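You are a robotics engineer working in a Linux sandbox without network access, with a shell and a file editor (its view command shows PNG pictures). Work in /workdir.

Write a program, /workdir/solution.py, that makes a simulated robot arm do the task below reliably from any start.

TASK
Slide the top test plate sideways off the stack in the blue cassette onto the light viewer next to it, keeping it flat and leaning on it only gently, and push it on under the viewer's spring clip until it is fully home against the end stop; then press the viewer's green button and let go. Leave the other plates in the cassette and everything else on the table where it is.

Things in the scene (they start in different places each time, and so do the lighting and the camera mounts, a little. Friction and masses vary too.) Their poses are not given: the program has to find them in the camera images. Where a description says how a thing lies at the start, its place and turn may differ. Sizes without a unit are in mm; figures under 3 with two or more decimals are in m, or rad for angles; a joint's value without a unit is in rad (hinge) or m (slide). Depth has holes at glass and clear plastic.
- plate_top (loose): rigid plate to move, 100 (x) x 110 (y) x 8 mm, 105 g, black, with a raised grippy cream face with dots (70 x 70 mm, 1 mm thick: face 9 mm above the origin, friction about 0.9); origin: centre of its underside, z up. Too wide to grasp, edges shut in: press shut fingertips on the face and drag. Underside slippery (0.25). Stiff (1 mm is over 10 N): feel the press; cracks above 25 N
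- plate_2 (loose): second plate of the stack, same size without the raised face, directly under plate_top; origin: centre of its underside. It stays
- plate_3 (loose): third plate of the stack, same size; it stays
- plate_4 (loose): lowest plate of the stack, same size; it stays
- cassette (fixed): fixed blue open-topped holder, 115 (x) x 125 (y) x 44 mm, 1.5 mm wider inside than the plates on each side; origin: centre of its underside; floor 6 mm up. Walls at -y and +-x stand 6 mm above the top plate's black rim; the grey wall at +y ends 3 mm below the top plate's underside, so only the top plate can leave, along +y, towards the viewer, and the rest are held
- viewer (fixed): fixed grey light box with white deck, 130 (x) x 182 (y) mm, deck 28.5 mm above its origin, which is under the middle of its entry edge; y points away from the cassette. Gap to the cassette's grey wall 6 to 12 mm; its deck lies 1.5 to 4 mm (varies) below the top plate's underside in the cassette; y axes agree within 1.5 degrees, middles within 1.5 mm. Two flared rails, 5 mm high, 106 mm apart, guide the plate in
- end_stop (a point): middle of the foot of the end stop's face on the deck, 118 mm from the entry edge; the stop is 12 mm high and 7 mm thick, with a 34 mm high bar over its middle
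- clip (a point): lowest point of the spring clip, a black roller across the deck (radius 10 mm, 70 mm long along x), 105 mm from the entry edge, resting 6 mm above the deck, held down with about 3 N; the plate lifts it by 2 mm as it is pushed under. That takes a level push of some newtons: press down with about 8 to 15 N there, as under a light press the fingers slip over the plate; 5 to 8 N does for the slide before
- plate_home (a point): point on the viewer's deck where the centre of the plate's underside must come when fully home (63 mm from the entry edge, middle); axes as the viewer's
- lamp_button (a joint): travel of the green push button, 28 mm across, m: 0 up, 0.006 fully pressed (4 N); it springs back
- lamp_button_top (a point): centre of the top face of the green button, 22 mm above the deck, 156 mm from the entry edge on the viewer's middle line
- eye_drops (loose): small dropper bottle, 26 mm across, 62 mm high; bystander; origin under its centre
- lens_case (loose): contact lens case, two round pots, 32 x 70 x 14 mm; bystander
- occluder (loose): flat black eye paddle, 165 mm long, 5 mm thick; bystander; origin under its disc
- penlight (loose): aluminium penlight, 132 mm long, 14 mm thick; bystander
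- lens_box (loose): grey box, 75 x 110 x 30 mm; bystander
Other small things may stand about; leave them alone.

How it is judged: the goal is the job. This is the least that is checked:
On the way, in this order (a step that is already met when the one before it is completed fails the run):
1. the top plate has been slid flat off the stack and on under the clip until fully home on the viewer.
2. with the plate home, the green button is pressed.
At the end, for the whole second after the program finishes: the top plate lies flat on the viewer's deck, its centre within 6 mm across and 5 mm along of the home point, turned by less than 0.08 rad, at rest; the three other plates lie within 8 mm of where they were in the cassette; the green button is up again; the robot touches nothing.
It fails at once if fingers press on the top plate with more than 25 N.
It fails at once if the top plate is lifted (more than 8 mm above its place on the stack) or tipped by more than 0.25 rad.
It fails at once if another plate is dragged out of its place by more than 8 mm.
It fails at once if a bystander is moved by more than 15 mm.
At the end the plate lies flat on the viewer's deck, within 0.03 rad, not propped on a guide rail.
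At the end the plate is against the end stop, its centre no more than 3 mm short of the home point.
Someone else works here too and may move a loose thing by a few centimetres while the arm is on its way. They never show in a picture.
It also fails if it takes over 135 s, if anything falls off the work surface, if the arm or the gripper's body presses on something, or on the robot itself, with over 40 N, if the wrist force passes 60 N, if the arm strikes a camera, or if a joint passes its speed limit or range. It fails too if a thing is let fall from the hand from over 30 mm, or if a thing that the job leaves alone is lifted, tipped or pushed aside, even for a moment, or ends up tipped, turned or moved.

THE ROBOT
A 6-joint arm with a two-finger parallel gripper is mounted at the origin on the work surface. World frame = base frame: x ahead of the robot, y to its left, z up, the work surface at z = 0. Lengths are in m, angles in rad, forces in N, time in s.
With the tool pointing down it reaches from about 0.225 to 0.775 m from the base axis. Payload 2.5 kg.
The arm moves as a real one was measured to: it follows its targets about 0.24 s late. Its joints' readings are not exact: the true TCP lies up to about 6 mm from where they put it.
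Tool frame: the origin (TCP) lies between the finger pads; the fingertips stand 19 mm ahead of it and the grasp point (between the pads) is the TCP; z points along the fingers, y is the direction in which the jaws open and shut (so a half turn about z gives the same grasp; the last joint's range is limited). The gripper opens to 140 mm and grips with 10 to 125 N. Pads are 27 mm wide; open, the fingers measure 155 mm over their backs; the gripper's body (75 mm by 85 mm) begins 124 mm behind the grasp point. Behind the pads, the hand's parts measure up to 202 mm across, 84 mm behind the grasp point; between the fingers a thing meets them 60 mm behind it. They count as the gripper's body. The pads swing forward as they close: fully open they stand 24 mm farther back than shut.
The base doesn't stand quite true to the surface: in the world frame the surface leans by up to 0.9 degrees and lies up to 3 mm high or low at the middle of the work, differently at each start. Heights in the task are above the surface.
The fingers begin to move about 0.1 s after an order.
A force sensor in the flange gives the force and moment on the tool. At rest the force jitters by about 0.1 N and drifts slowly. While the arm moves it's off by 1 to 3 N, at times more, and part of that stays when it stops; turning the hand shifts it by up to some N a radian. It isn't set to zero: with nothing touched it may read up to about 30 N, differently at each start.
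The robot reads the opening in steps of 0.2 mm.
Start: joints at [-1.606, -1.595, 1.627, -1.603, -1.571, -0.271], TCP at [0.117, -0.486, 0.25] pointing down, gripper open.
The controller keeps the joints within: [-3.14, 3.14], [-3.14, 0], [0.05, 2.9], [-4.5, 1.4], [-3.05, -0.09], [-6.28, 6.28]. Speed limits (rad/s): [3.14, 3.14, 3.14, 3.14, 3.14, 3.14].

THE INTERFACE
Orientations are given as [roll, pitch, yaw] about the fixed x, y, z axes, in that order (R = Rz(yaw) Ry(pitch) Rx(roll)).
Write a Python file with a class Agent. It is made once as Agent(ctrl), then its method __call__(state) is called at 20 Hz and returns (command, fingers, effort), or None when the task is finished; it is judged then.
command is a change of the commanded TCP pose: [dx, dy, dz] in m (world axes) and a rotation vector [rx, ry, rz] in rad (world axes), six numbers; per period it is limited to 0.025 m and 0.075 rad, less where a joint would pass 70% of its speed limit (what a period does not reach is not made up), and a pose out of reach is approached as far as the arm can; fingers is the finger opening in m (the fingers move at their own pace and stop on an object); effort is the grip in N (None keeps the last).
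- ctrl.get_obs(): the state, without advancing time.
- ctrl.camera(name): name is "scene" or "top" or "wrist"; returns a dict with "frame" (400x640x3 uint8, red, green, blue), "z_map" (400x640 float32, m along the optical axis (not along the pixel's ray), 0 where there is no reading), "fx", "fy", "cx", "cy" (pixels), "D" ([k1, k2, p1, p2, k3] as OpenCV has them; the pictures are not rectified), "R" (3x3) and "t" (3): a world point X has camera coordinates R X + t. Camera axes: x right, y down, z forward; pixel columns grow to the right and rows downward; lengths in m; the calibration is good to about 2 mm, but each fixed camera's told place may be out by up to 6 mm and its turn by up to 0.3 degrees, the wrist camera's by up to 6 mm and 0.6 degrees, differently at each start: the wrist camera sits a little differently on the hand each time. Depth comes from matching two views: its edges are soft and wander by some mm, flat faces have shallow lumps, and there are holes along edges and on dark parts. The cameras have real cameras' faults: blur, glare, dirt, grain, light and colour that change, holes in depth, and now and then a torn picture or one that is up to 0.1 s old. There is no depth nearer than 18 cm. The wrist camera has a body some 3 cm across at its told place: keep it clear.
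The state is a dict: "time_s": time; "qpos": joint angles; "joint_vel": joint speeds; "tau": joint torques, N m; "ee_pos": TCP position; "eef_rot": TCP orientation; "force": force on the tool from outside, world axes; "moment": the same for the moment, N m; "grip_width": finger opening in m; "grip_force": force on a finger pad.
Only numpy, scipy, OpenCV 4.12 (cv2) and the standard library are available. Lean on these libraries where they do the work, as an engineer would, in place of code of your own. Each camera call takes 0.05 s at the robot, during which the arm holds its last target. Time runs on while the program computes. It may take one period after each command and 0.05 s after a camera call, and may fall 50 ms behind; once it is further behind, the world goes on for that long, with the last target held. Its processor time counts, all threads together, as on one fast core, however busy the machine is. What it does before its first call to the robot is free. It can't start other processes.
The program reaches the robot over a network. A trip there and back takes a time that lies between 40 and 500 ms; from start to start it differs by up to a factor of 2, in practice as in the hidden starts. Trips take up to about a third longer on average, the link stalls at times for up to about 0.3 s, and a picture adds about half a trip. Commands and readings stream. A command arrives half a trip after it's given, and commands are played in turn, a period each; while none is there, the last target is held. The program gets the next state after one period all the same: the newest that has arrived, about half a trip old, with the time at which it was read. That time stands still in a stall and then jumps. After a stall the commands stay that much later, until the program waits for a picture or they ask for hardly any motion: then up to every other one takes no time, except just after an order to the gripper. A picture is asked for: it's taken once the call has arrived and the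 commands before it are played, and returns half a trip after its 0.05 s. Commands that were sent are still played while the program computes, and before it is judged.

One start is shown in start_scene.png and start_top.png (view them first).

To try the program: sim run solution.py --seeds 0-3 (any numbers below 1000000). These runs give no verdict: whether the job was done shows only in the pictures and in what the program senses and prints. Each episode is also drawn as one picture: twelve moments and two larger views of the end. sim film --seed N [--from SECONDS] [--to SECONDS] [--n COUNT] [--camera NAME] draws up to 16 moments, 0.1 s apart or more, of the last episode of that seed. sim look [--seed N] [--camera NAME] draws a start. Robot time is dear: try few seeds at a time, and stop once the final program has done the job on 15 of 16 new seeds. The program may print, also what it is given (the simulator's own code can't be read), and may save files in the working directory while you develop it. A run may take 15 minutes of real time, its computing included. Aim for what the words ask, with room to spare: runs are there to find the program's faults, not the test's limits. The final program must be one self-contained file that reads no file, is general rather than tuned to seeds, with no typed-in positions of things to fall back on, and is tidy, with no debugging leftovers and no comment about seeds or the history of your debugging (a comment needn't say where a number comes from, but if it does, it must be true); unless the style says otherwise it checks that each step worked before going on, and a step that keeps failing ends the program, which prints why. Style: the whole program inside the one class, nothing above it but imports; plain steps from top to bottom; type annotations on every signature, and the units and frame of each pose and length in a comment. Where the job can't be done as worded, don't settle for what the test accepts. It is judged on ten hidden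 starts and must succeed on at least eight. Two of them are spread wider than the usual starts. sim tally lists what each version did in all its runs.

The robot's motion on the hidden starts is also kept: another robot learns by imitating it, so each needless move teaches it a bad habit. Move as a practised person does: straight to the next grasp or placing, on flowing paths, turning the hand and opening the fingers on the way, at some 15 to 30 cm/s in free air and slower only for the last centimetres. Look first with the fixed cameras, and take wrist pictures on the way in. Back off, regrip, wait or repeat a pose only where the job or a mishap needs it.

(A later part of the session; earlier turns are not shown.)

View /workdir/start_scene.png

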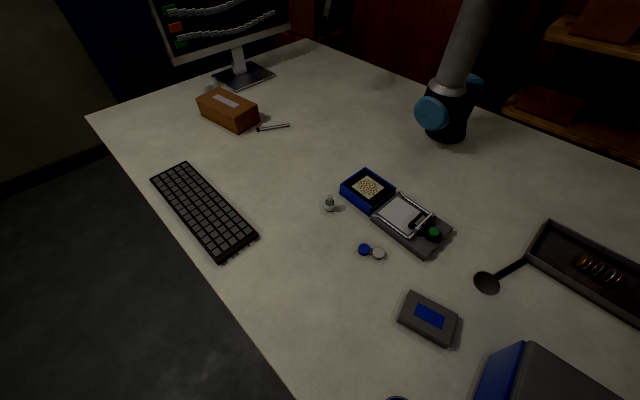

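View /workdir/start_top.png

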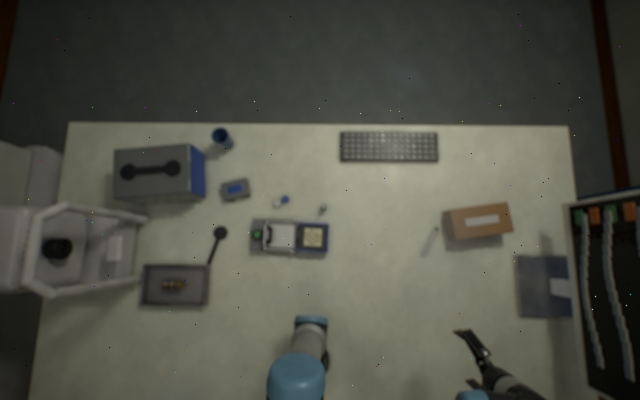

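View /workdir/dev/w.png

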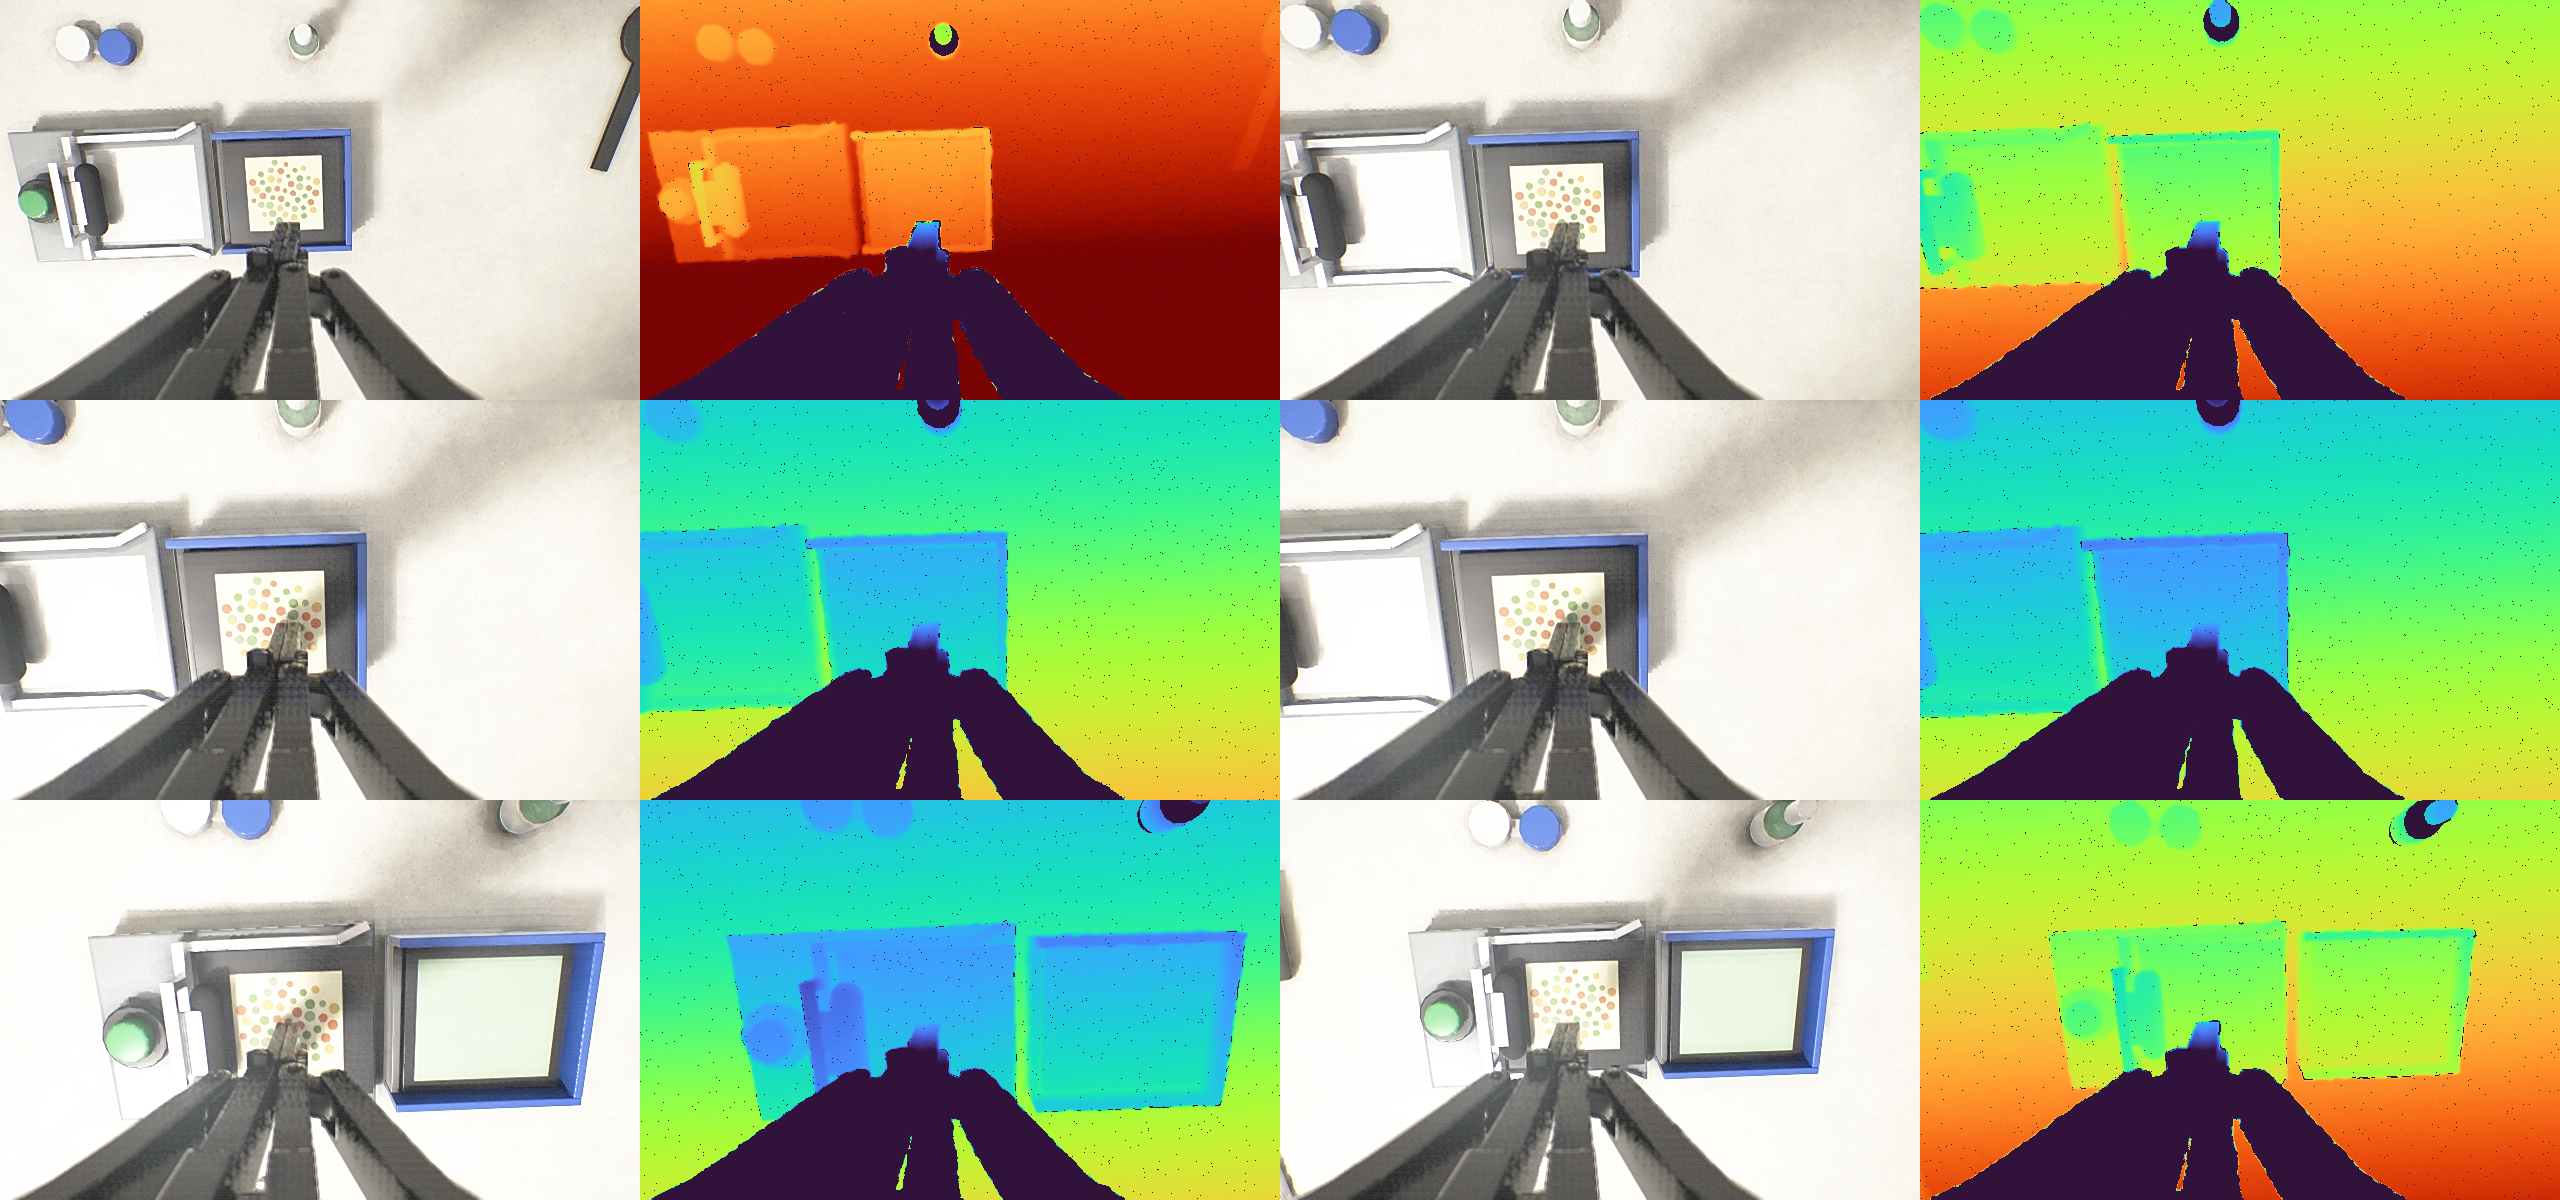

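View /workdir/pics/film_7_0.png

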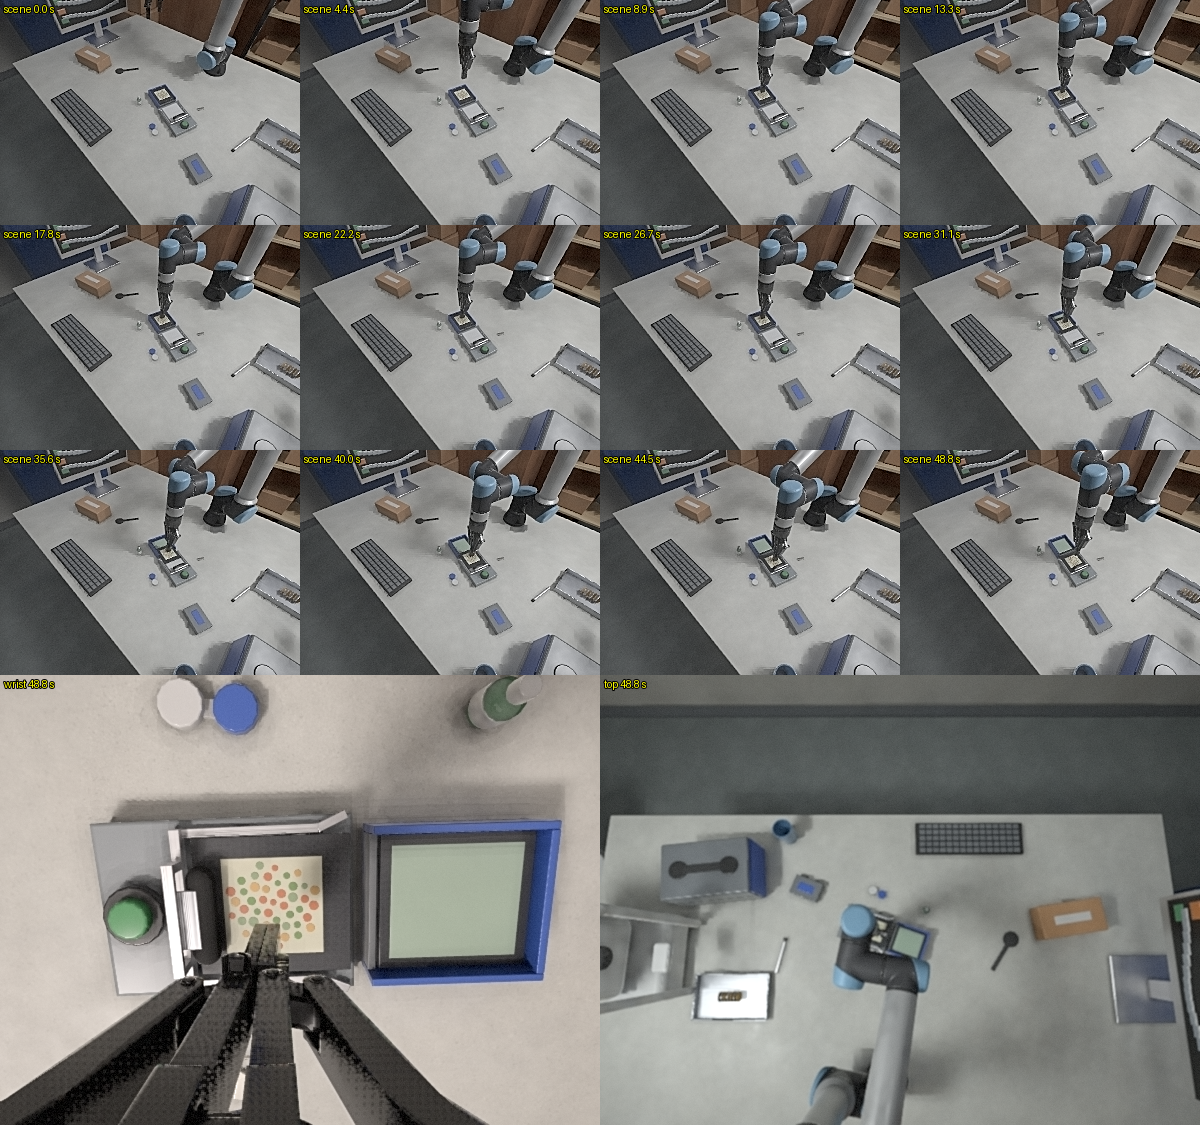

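```bash
cd /workdir; cat > dev/p2.py <<'E'
import pickle,cv2,numpy as np
from scipy.spatial.transform import Rotation as Rot
np.set_printoptions(precision=1,suppress=True,linewidth=220)
log,pics=pickle.load(open('dev/e1_0.pkl','rb'))
def cloud(c):
    v,u=np.mgrid[0:400,0:640]; z=c['z_map']
    K=np.array([[c['fx'],0,c['cx']],[0,c['fy'],c['cy']],[0,0,1]])
    xy=cv2.undistortPoints(np.stack([u,v],-1).reshape(-1,1,2).astype('f4'),K,c['D']).reshape(400,640,2)
    return (np.dstack([xy,np.ones((400,640))])*z[...,None]-c['t'])@c['R']
ims=[]
for i,(c,s,p) in enumerate(pics):
    ims.append(np.vstack([cv2.resize(a[205:285,240:330],None,fx=5,fy=5,interpolation=0) for a in (c['frame'][...,::-1],cv2.applyColorMap(np.clip((c['z_map']-0.18)*3000,0,255).astype('u1'),cv2.COLORMAP_TURBO))]))
    P=cloud(c); R=Rot.from_euler('xyz',s['eef_rot']).as_matrix(); T=(P-s['ee_pos'])@R*1000
    print(i,'cam in tool',(-c['R'].T@c['t']-s['ee_pos'])@R*1000)
    if i in(0,1,5):
        print((c['z_map'][217:250,274:304:2]*1000))
        for r in range(219,250,2): print(r,np.median(T[r,282:293],0))
    print('face z',np.median(P[185:205,265:305,2])*1000)
cv2.imwrite('dev/w.png',np.hstack(ims[:2]+ims[4:]))
E
python3 dev/p2.py
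```

View /workdir/dev/w.png

```text
0 cam in tool [  74.4   21.5 -204.6]
[[343.  343.  342.4 343.4 342.9 343.7 343.8 345.1 342.1 342.1 342.3 342.1 341.5 343.3 343.1]
 [344.  341.4 342.4 343.3 342.6 342.8 343.9 343.8 343.9 342.6 343.9 343.8 344.3 344.8 343.8]
 [344.3 342.6 341.6 342.1 343.6 342.2 343.  343.1 343.  339.2 338.1 337.  335.8 341.6 344.6]
 [343.3 337.2 335.4 335.  335.1 337.3 338.2 338.9 335.6 327.3   0.    0.    0.  327.5 341.8]
 [342.1   0.    0.    0.    0.    0.  309.5 316.6 307.9   0.    0.    0.    0.    0.  342.6]
 [339.3   0.  254.  257.2   0.  265.1 268.7   0.  262.  245.3 237.6 234.5 237.9   0.  342.1]
 [338.  271.5 234.8 234.1 236.8 239.  239.9 243.9 234.4 229.6 226.8 226.7 234.9   0.  342.5]
 [335.9 263.4 230.3 226.8 227.7 228.2 228.3 229.9 226.3 225.2 223.1 223.1 232.7   0.  343.2]
 [325.8   0.  225.1 224.9 224.3 225.  224.6 226.4 223.6 221.7 220.5 220.  231.6   0.  341.5]
 [309.8   0.  222.5 220.3 222.5 222.1 222.7 223.2 219.8 219.  220.4 218.7 231.8   0.  342.8]
 [  0.  229.1 220.2 220.3 220.8 219.  222.  220.6 219.  218.4 217.8 216.9 232.5 304.7 344. ]
 [  0.  220.4 219.  218.4 218.8 218.3 220.  218.8 218.3 215.1 215.8 216.    0.  309.  346.7]
 [  0.  217.9 216.5 215.7 216.9 216.3 218.2 216.  214.5 215.4 214.9 214.    0.  314.1 346.4]
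 [225.4 213.3 214.  214.2 214.1 214.7 216.3 214.1 214.7 212.9 210.5 212.8   0.  321.2 347.3]
 [215.6 211.4 211.1 212.9 213.5 213.  214.8 214.3 212.3 211.3 211.1 210.5   0.  329.  347.7]
 [209.9 208.6 209.1 209.8 210.7 211.5 211.4 210.5 210.4 210.8 209.8 208.9   0.  335.  347.3]
 [207.2 207.7 207.2 209.  209.1 209.7 208.2 208.5 208.2 208.8 209.4 208.4   0.  337.8 347.4]
 [207.3 205.5 205.7 206.2 206.  208.  207.5 206.6 206.7 206.3 205.1 207.7   0.  339.5 346.4]
 [204.9 203.3 204.  203.  206.  206.3 204.  204.9 204.9 204.9 203.7 205.4   0.  336.4 348.5]
 [202.3 203.2 201.5 201.9 201.8 203.3 201.7 202.4 202.8 201.4 202.3 205.2   0.  331.  348.4]
 [200.7 201.4 199.4 200.2 202.  202.  201.3 200.9 200.3 198.7 200.1 202.4   0.    0.  348.6]
 [200.2 199.1 198.9 199.6 199.3 198.7 198.6 198.4 197.9 198.5 198.8 201.8   0.    0.  348.7]
 [197.6 197.4 197.  196.7 198.2 196.2 196.7 197.  195.8 197.1 196.4 199.7   0.    0.  349.9]
 [196.  195.  196.6 195.  196.3 196.6 194.8 194.7 195.4 194.5 196.  197.3 220.1   0.  348.6]
 [193.5 193.5 194.3 194.4 194.8 194.3 193.6 194.7 194.  193.5 193.7 197.7 220.4   0.  348.6]
 [192.2 191.6 192.4 193.  192.4 194.  193.  192.7 193.  192.7 191.  194.9 221.5   0.  348.6]
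 [191.7 190.9 190.8 190.8 191.  192.2 191.7 191.7 190.8 190.2 189.3 194.2   0.    0.  349.4]
 [189.3 188.  189.9 190.5 190.5 189.7 189.9 189.1 188.8 188.8 188.1 193.7   0.    0.  348.6]
 [187.5 185.9 188.3 189.3 190.6 187.5 187.8 188.4 188.7 187.4 187.6 193.5   0.    0.  348.4]
 [186.1 185.3 187.8 188.3   0.  186.3 187.6 185.6 186.1 185.8 185.6 191.6   0.    0.  346.6]
 [184.5 184.9 185.5 186.  186.9 185.1 184.3 184.1 184.4 184.4 184.5 189.8 216.    0.  337.1]
 [183.4 182.2 183.5 185.9 185.  183.4 183.5 183.  182.3 183.7 183.  188.6 209.1   0.  308.9]
 [180.4 182.5 182.4 183.1 184.  182.7 182.3 180.8 181.6 180.  182.2 187.6 201.6   0.    0. ]]
219 [-19.   -7.6 125.9]
221 [-8.  -0.4 80.9]
223 [ 7.   0.8 24.3]
225 [ 9.7  2.2 10.7]
227 [9.9 2.5 5.9]
229 [9.5 3.  2.9]
231 [ 9.5  3.2 -0.9]
233 [ 9.5  3.7 -4.9]
235 [ 9.6  4.  -8.8]
237 [ 10.    4.5 -13.6]
239 [ 10.1   4.7 -17.2]
241 [ 10.1   5.5 -20.5]
243 [ 10.    5.2 -23.3]
245 [ 10.    5.5 -26.6]
247 [ 10.    5.7 -29.5]
249 [  9.9   6.  -32.3]
face z 43.76173521540368
1 cam in tool [  74.5   21.3 -204.7]
[[280.4 280.3 279.9 281.1 281.  280.9 280.6 280.7 282.1 280.7 279.1 281.1 279.8 280.1 281. ]
 [280.7 280.3 280.7 280.6 280.  280.6 279.5 281.4 281.3 281.3 280.3 282.3 280.8 280.2 281.9]
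 [281.1 279.6 280.9 280.5 278.8 279.3 280.1 280.1 280.8 280.5 280.6 280.9 281.5 280.4 281.2]
 [279.5 280.2 279.4 275.6 275.2 273.5 274.1 276.3 275.8 273.8 275.6 274.8 272.6 276.1 280.3]
 [282.4 276.  265.1 264.3 259.1 256.9 256.4 262.1 258.4 256.1 253.8 252.6 251.1 270.4 280.6]
 [280.7 267.3 246.  243.3 240.8 239.  239.1 241.1 237.6 233.6 232.8 232.  237.4 268.  281.8]
 [280.4 257.1 233.8 230.7 229.8 229.  228.3 230.3 227.7 226.2 225.1 226.3 234.5 269.1 280.6]
 [279.1 250.8 228.7 227.2 226.1 225.6 225.6 225.7 223.1 222.6 223.1 222.5 234.9 270.3 281.8]
 [273.7 242.1 224.  222.6 223.8 223.5 223.2 222.2 219.9 220.6 220.3 220.5 234.  271.1 281.5]
 [267.7 232.6 222.9 222.3 221.3 222.  222.7 219.8 218.5 216.8 217.9 217.9 235.6 271.6 282.5]
 [259.6 224.  219.7 221.1 219.8 220.2 221.1 219.  216.7 215.2 216.  217.1 234.3 273.3 282.4]
 [247.2 220.  217.5 218.1 219.  218.3 219.3 216.6 215.  213.2 214.1 214.4 234.7 274.  282.5]
 [233.8 216.1 215.4 217.2 217.3 217.6 218.4 214.9 214.  213.  212.5 213.7 235.1 274.1 283.1]
 [220.8   0.  214.  215.  216.  215.  216.  213.6 212.8 210.8 210.5 211.  234.3 275.4 283.8]
 [214.9 210.  212.6 213.7 212.3 214.2 214.2 212.1 211.2 210.6 209.5 212.1 234.  278.1 282.5]
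 [210.6 208.1 210.8 210.5 212.4 211.9 212.5 211.  209.1 210.4 209.3   0.    0.  278.3 283.6]
 [208.8 209.  209.1 208.7 210.4 210.3 210.1 209.  208.5 208.9 205.4 208.    0.  279.2 284.1]
 [206.8 206.4 207.2 208.5 208.4 209.2 208.3 206.3 206.6 206.2 206.3 208.    0.  279.6 283.2]
 [203.9 204.8 204.4 205.6 205.9 208.4 206.4 204.7 204.5 205.1 203.6 205.7   0.  279.1 285.1]
 [201.8 203.1 203.5 204.2 204.4 204.8 203.2 203.2 201.5 203.9 202.  203.7   0.  275.9 285. ]
 [201.2 201.3 200.5 202.6 202.2 203.2 201.  201.1 199.  200.7 201.6 202.4 222.  273.8 283.8]
 [198.1 198.5 199.1 199.1 200.1 199.9 198.7 200.1 199.4 199.4 197.9 199.3 217.4 269.2 284.6]
 [196.8 197.3 196.3 198.5 197.3 197.4 196.  197.5 198.  197.6 197.3 198.2 213.1 266.3 284.6]
 [195.3 194.7 195.4 195.5 195.7 195.8 195.3 195.8 196.1 194.5 195.6 196.  210.6 262.5 284.7]
 [192.7 193.8 193.9 194.8 196.3 193.5 193.  193.5 194.3 193.7 193.8 195.  208.8 260.1 284.5]
 [192.1 191.5 192.3 192.1 192.5 192.4 192.4 192.  191.8 192.  192.2 192.7 206.7   0.  284.6]
 [190.7 189.5 190.9 191.4 190.4 190.6 189.4 188.9 190.  190.7 190.4 192.9 205.9   0.  285.8]
 [187.9 187.9 189.6 190.6 188.8 189.  190.5 188.  187.4 188.6 187.9 190.6 205.5 258.5 286.3]
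 [  0.  187.6 186.9 189.9 188.5 187.1 187.4 186.3 186.2 187.2 186.6 191.3 207.7 262.5 286. ]
 [185.5 186.3 186.1 187.6 186.5 186.5 185.6 186.6 184.5 185.3 185.6 189.  207.7 263.7 284.6]
 [183.4 183.7 184.  185.7 185.5 183.9 183.8 184.6 184.3 184.  184.8 189.4 208.9 259.1 281.5]
 [182.3 183.3 183.9 184.7 184.5 183.6 182.8 182.2 181.9 182.4 183.3 189.3 206.2 240.2 257.7]
 [181.6 181.6 182.6 182.2 182.5 181.7 182.1 180.4 181.7   0.  181.8 187.6 202.2 213.1 224.7]]
219 [-1.8 -2.6 65.2]
221 [ 2.8 -0.7 43.7]
223 [ 9.6  1.7 15.4]
225 [10.2  2.3  9.3]
227 [9.9 2.6 5.8]
229 [9.8 2.9 2.3]
231 [ 9.7  3.1 -1.5]
233 [ 9.6  3.5 -5. ]
235 [ 9.7  3.8 -9. ]
237 [ 10.    4.2 -13.3]
239 [ 10.1   4.5 -17. ]
241 [ 10.2   4.8 -20.7]
243 [ 10.5   5.1 -24.7]
245 [ 10.3   5.3 -27.4]
247 [ 10.3   5.6 -30.4]
249 [ 10.3   5.9 -33.1]
face z 44.09791378875013
2 cam in tool [  74.5   21.3 -204.6]
face z 44.27391713487203
3 cam in tool [  74.5   21.2 -204.6]
face z 44.150375331415944
4 cam in tool [  74.5   21.3 -204.6]
face z 42.97907730528916
5 cam in tool [  74.5   21.2 -204.5]
[[282.  281.6 282.4 282.8 281.9 283.1 281.1 282.4 282.7 283.3 281.6 283.4 281.3 282.9 282.4]
 [282.7 282.4 282.4 284.5 282.1 282.7 282.5 281.4 282.  282.8 282.9 281.1 282.1 282.  281.8]
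 [283.6 282.2 283.2 282.2 281.9 281.4 282.3 280.8 281.7 279.8 279.3 279.4 279.1 282.3 282.4]
 [282.  282.1 281.  281.1 281.2 281.  281.3 277.  271.2   0.    0.    0.  268.7 277.6 282.3]
 [282.5 280.3 272.2 272.1 271.4 267.7 265.1 261.1   0.    0.    0.    0.    0.  271.8 283.4]
 [282.9 270.3 252.3 253.    0.  245.4 242.6 241.9 230.6 230.  227.7 227.5 236.8 267.1 281.5]
 [282.2   0.  237.8 234.4 233.8 231.5 230.7 229.5 225.9 224.6 223.1 224.2 232.8 264.2 281.8]
 [282.  252.9 228.4 227.  226.8 227.1 226.4 225.3 223.2 222.1 221.2 221.5 230.6   0.  281.9]
 [276.9 245.9 226.2 224.6 224.2 223.8 224.3 222.2 220.  220.2 220.  218.7 231.    0.  282.3]
 [270.4 235.6 222.2 222.5 222.8 221.6 222.6 219.7 218.9 216.6 217.8 219.3 227.9   0.  281.1]
 [261.8 227.7 220.4 219.7 220.3 221.1 220.7 219.1 216.1 216.  215.6 216.3 227.2   0.  281.1]
 [250.  221.6 217.7 217.8 219.5 218.5 218.5 217.1 215.  214.4 213.6 214.7 226.6   0.  281.2]
 [234.1 217.  215.  215.3 217.8 217.5 217.7 215.2 213.7 212.7 211.8 212.5 226.3   0.  282.7]
 [223.5 212.6 213.5 214.7 215.6 216.8 215.3 213.1 212.4 211.9 211.1 212.6 225.4   0.  284.5]
 [216.  211.4 211.8 212.1 213.3 214.9 213.1 212.  211.5 209.5 209.1 211.1 226.8   0.  283.7]
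 [211.4 209.1 209.7 209.9 212.  212.5 212.4 210.6 209.5 208.8 207.1 209.4   0.  270.8 284.5]
 [209.3 207.6 207.7 209.4 210.1 211.3 211.2 208.9 208.5 207.4 206.7 208.    0.  271.9 285.7]
 [206.6 206.1 206.3 207.4 207.5 208.5 208.1 207.9 206.6 205.1 206.  208.1   0.  272.9 284.7]
 [203.1 205.6 205.6 205.6 204.8 206.6 207.1 204.9 204.2 205.2 202.9 205.4 227.8 274.3 286.8]
 [202.3 203.7 203.5 203.7 205.6 204.5 204.4 204.  203.3 202.8 201.6 204.5 226.9 274.5 285.6]
 [202.2 201.2 202.1 201.6 202.6 203.7 202.4 200.9 201.2 201.5 200.7 203.5 224.5 274.9 286.2]
 [199.1 200.1 199.8 199.5 201.1 202.5 200.2 200.6 199.3 198.4 199.7 201.5 223.3 271.9 285.8]
 [196.7 197.8 198.1 199.  199.8 200.8 198.6 198.2 196.8 197.5 196.7 199.5 219.6 270.3 285.7]
 [196.8 195.7 196.2 197.7 196.8 198.1 198.8 196.7 195.6 195.4 195.1 197.8 216.8 266.8 285.4]
 [193.1 195.3 195.4 195.2 196.1 196.3 196.1 194.9 195.  193.9 193.8 196.8 213.  264.7 285.7]
 [192.1 192.3 192.9 193.6 194.1 194.4 194.3 193.9 192.8 192.5 192.3 195.7 211.  259.2 286.8]
 [190.8 190.7 191.2 192.  192.5 193.9 194.  192.8 191.6 190.  190.3 193.1 208.6 256.2 286.4]
 [189.1 189.8 190.1 192.  191.5 190.1 191.2 191.  188.8 188.4 188.3 191.4 207.7 254.6 285.6]
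 [186.6 187.5 187.  189.  188.5 189.3 189.6 188.2 187.1 188.1 187.1 190.6 205.5   0.  286.3]
 [186.1 185.8 186.4 187.7 188.1 187.5 187.8 188.2 186.2 186.  185.3 188.9 206.1   0.  284.1]
 [184.  183.2 186.1 187.3 185.  185.7 185.2 185.7 184.7 184.9 183.5 189.2 203.7   0.  279.4]
 [182.7 182.7 182.8 184.  185.7 184.5 183.7 183.7 184.  182.  183.3 187.5 200.8 220.9   0. ]
 [  0.  180.6 181.6 181.9 183.2 183.1 182.7 182.9 181.9   0.  181.5 187.2 197.3 204.7   0. ]]
219 [-2.2 -2.6 66.9]
221 [ 1.1 -1.2 49.8]
223 [ 9.2  1.6 17.1]
225 [10.   2.2 10. ]
227 [10.1  2.6  5.6]
229 [9.7 2.8 2.8]
231 [ 9.8  3.2 -1.7]
233 [ 9.7  3.5 -5. ]
235 [ 9.7  3.7 -8.8]
237 [  9.7   4.1 -12.4]
239 [  9.8   4.5 -16. ]
241 [  9.6   4.6 -18.7]
243 [  9.5   5.  -21.9]
245 [  9.9   5.2 -25.9]
247 [  9.8   5.4 -28.8]
249 [  9.9   5.7 -32. ]
face z 42.92785366896933
```

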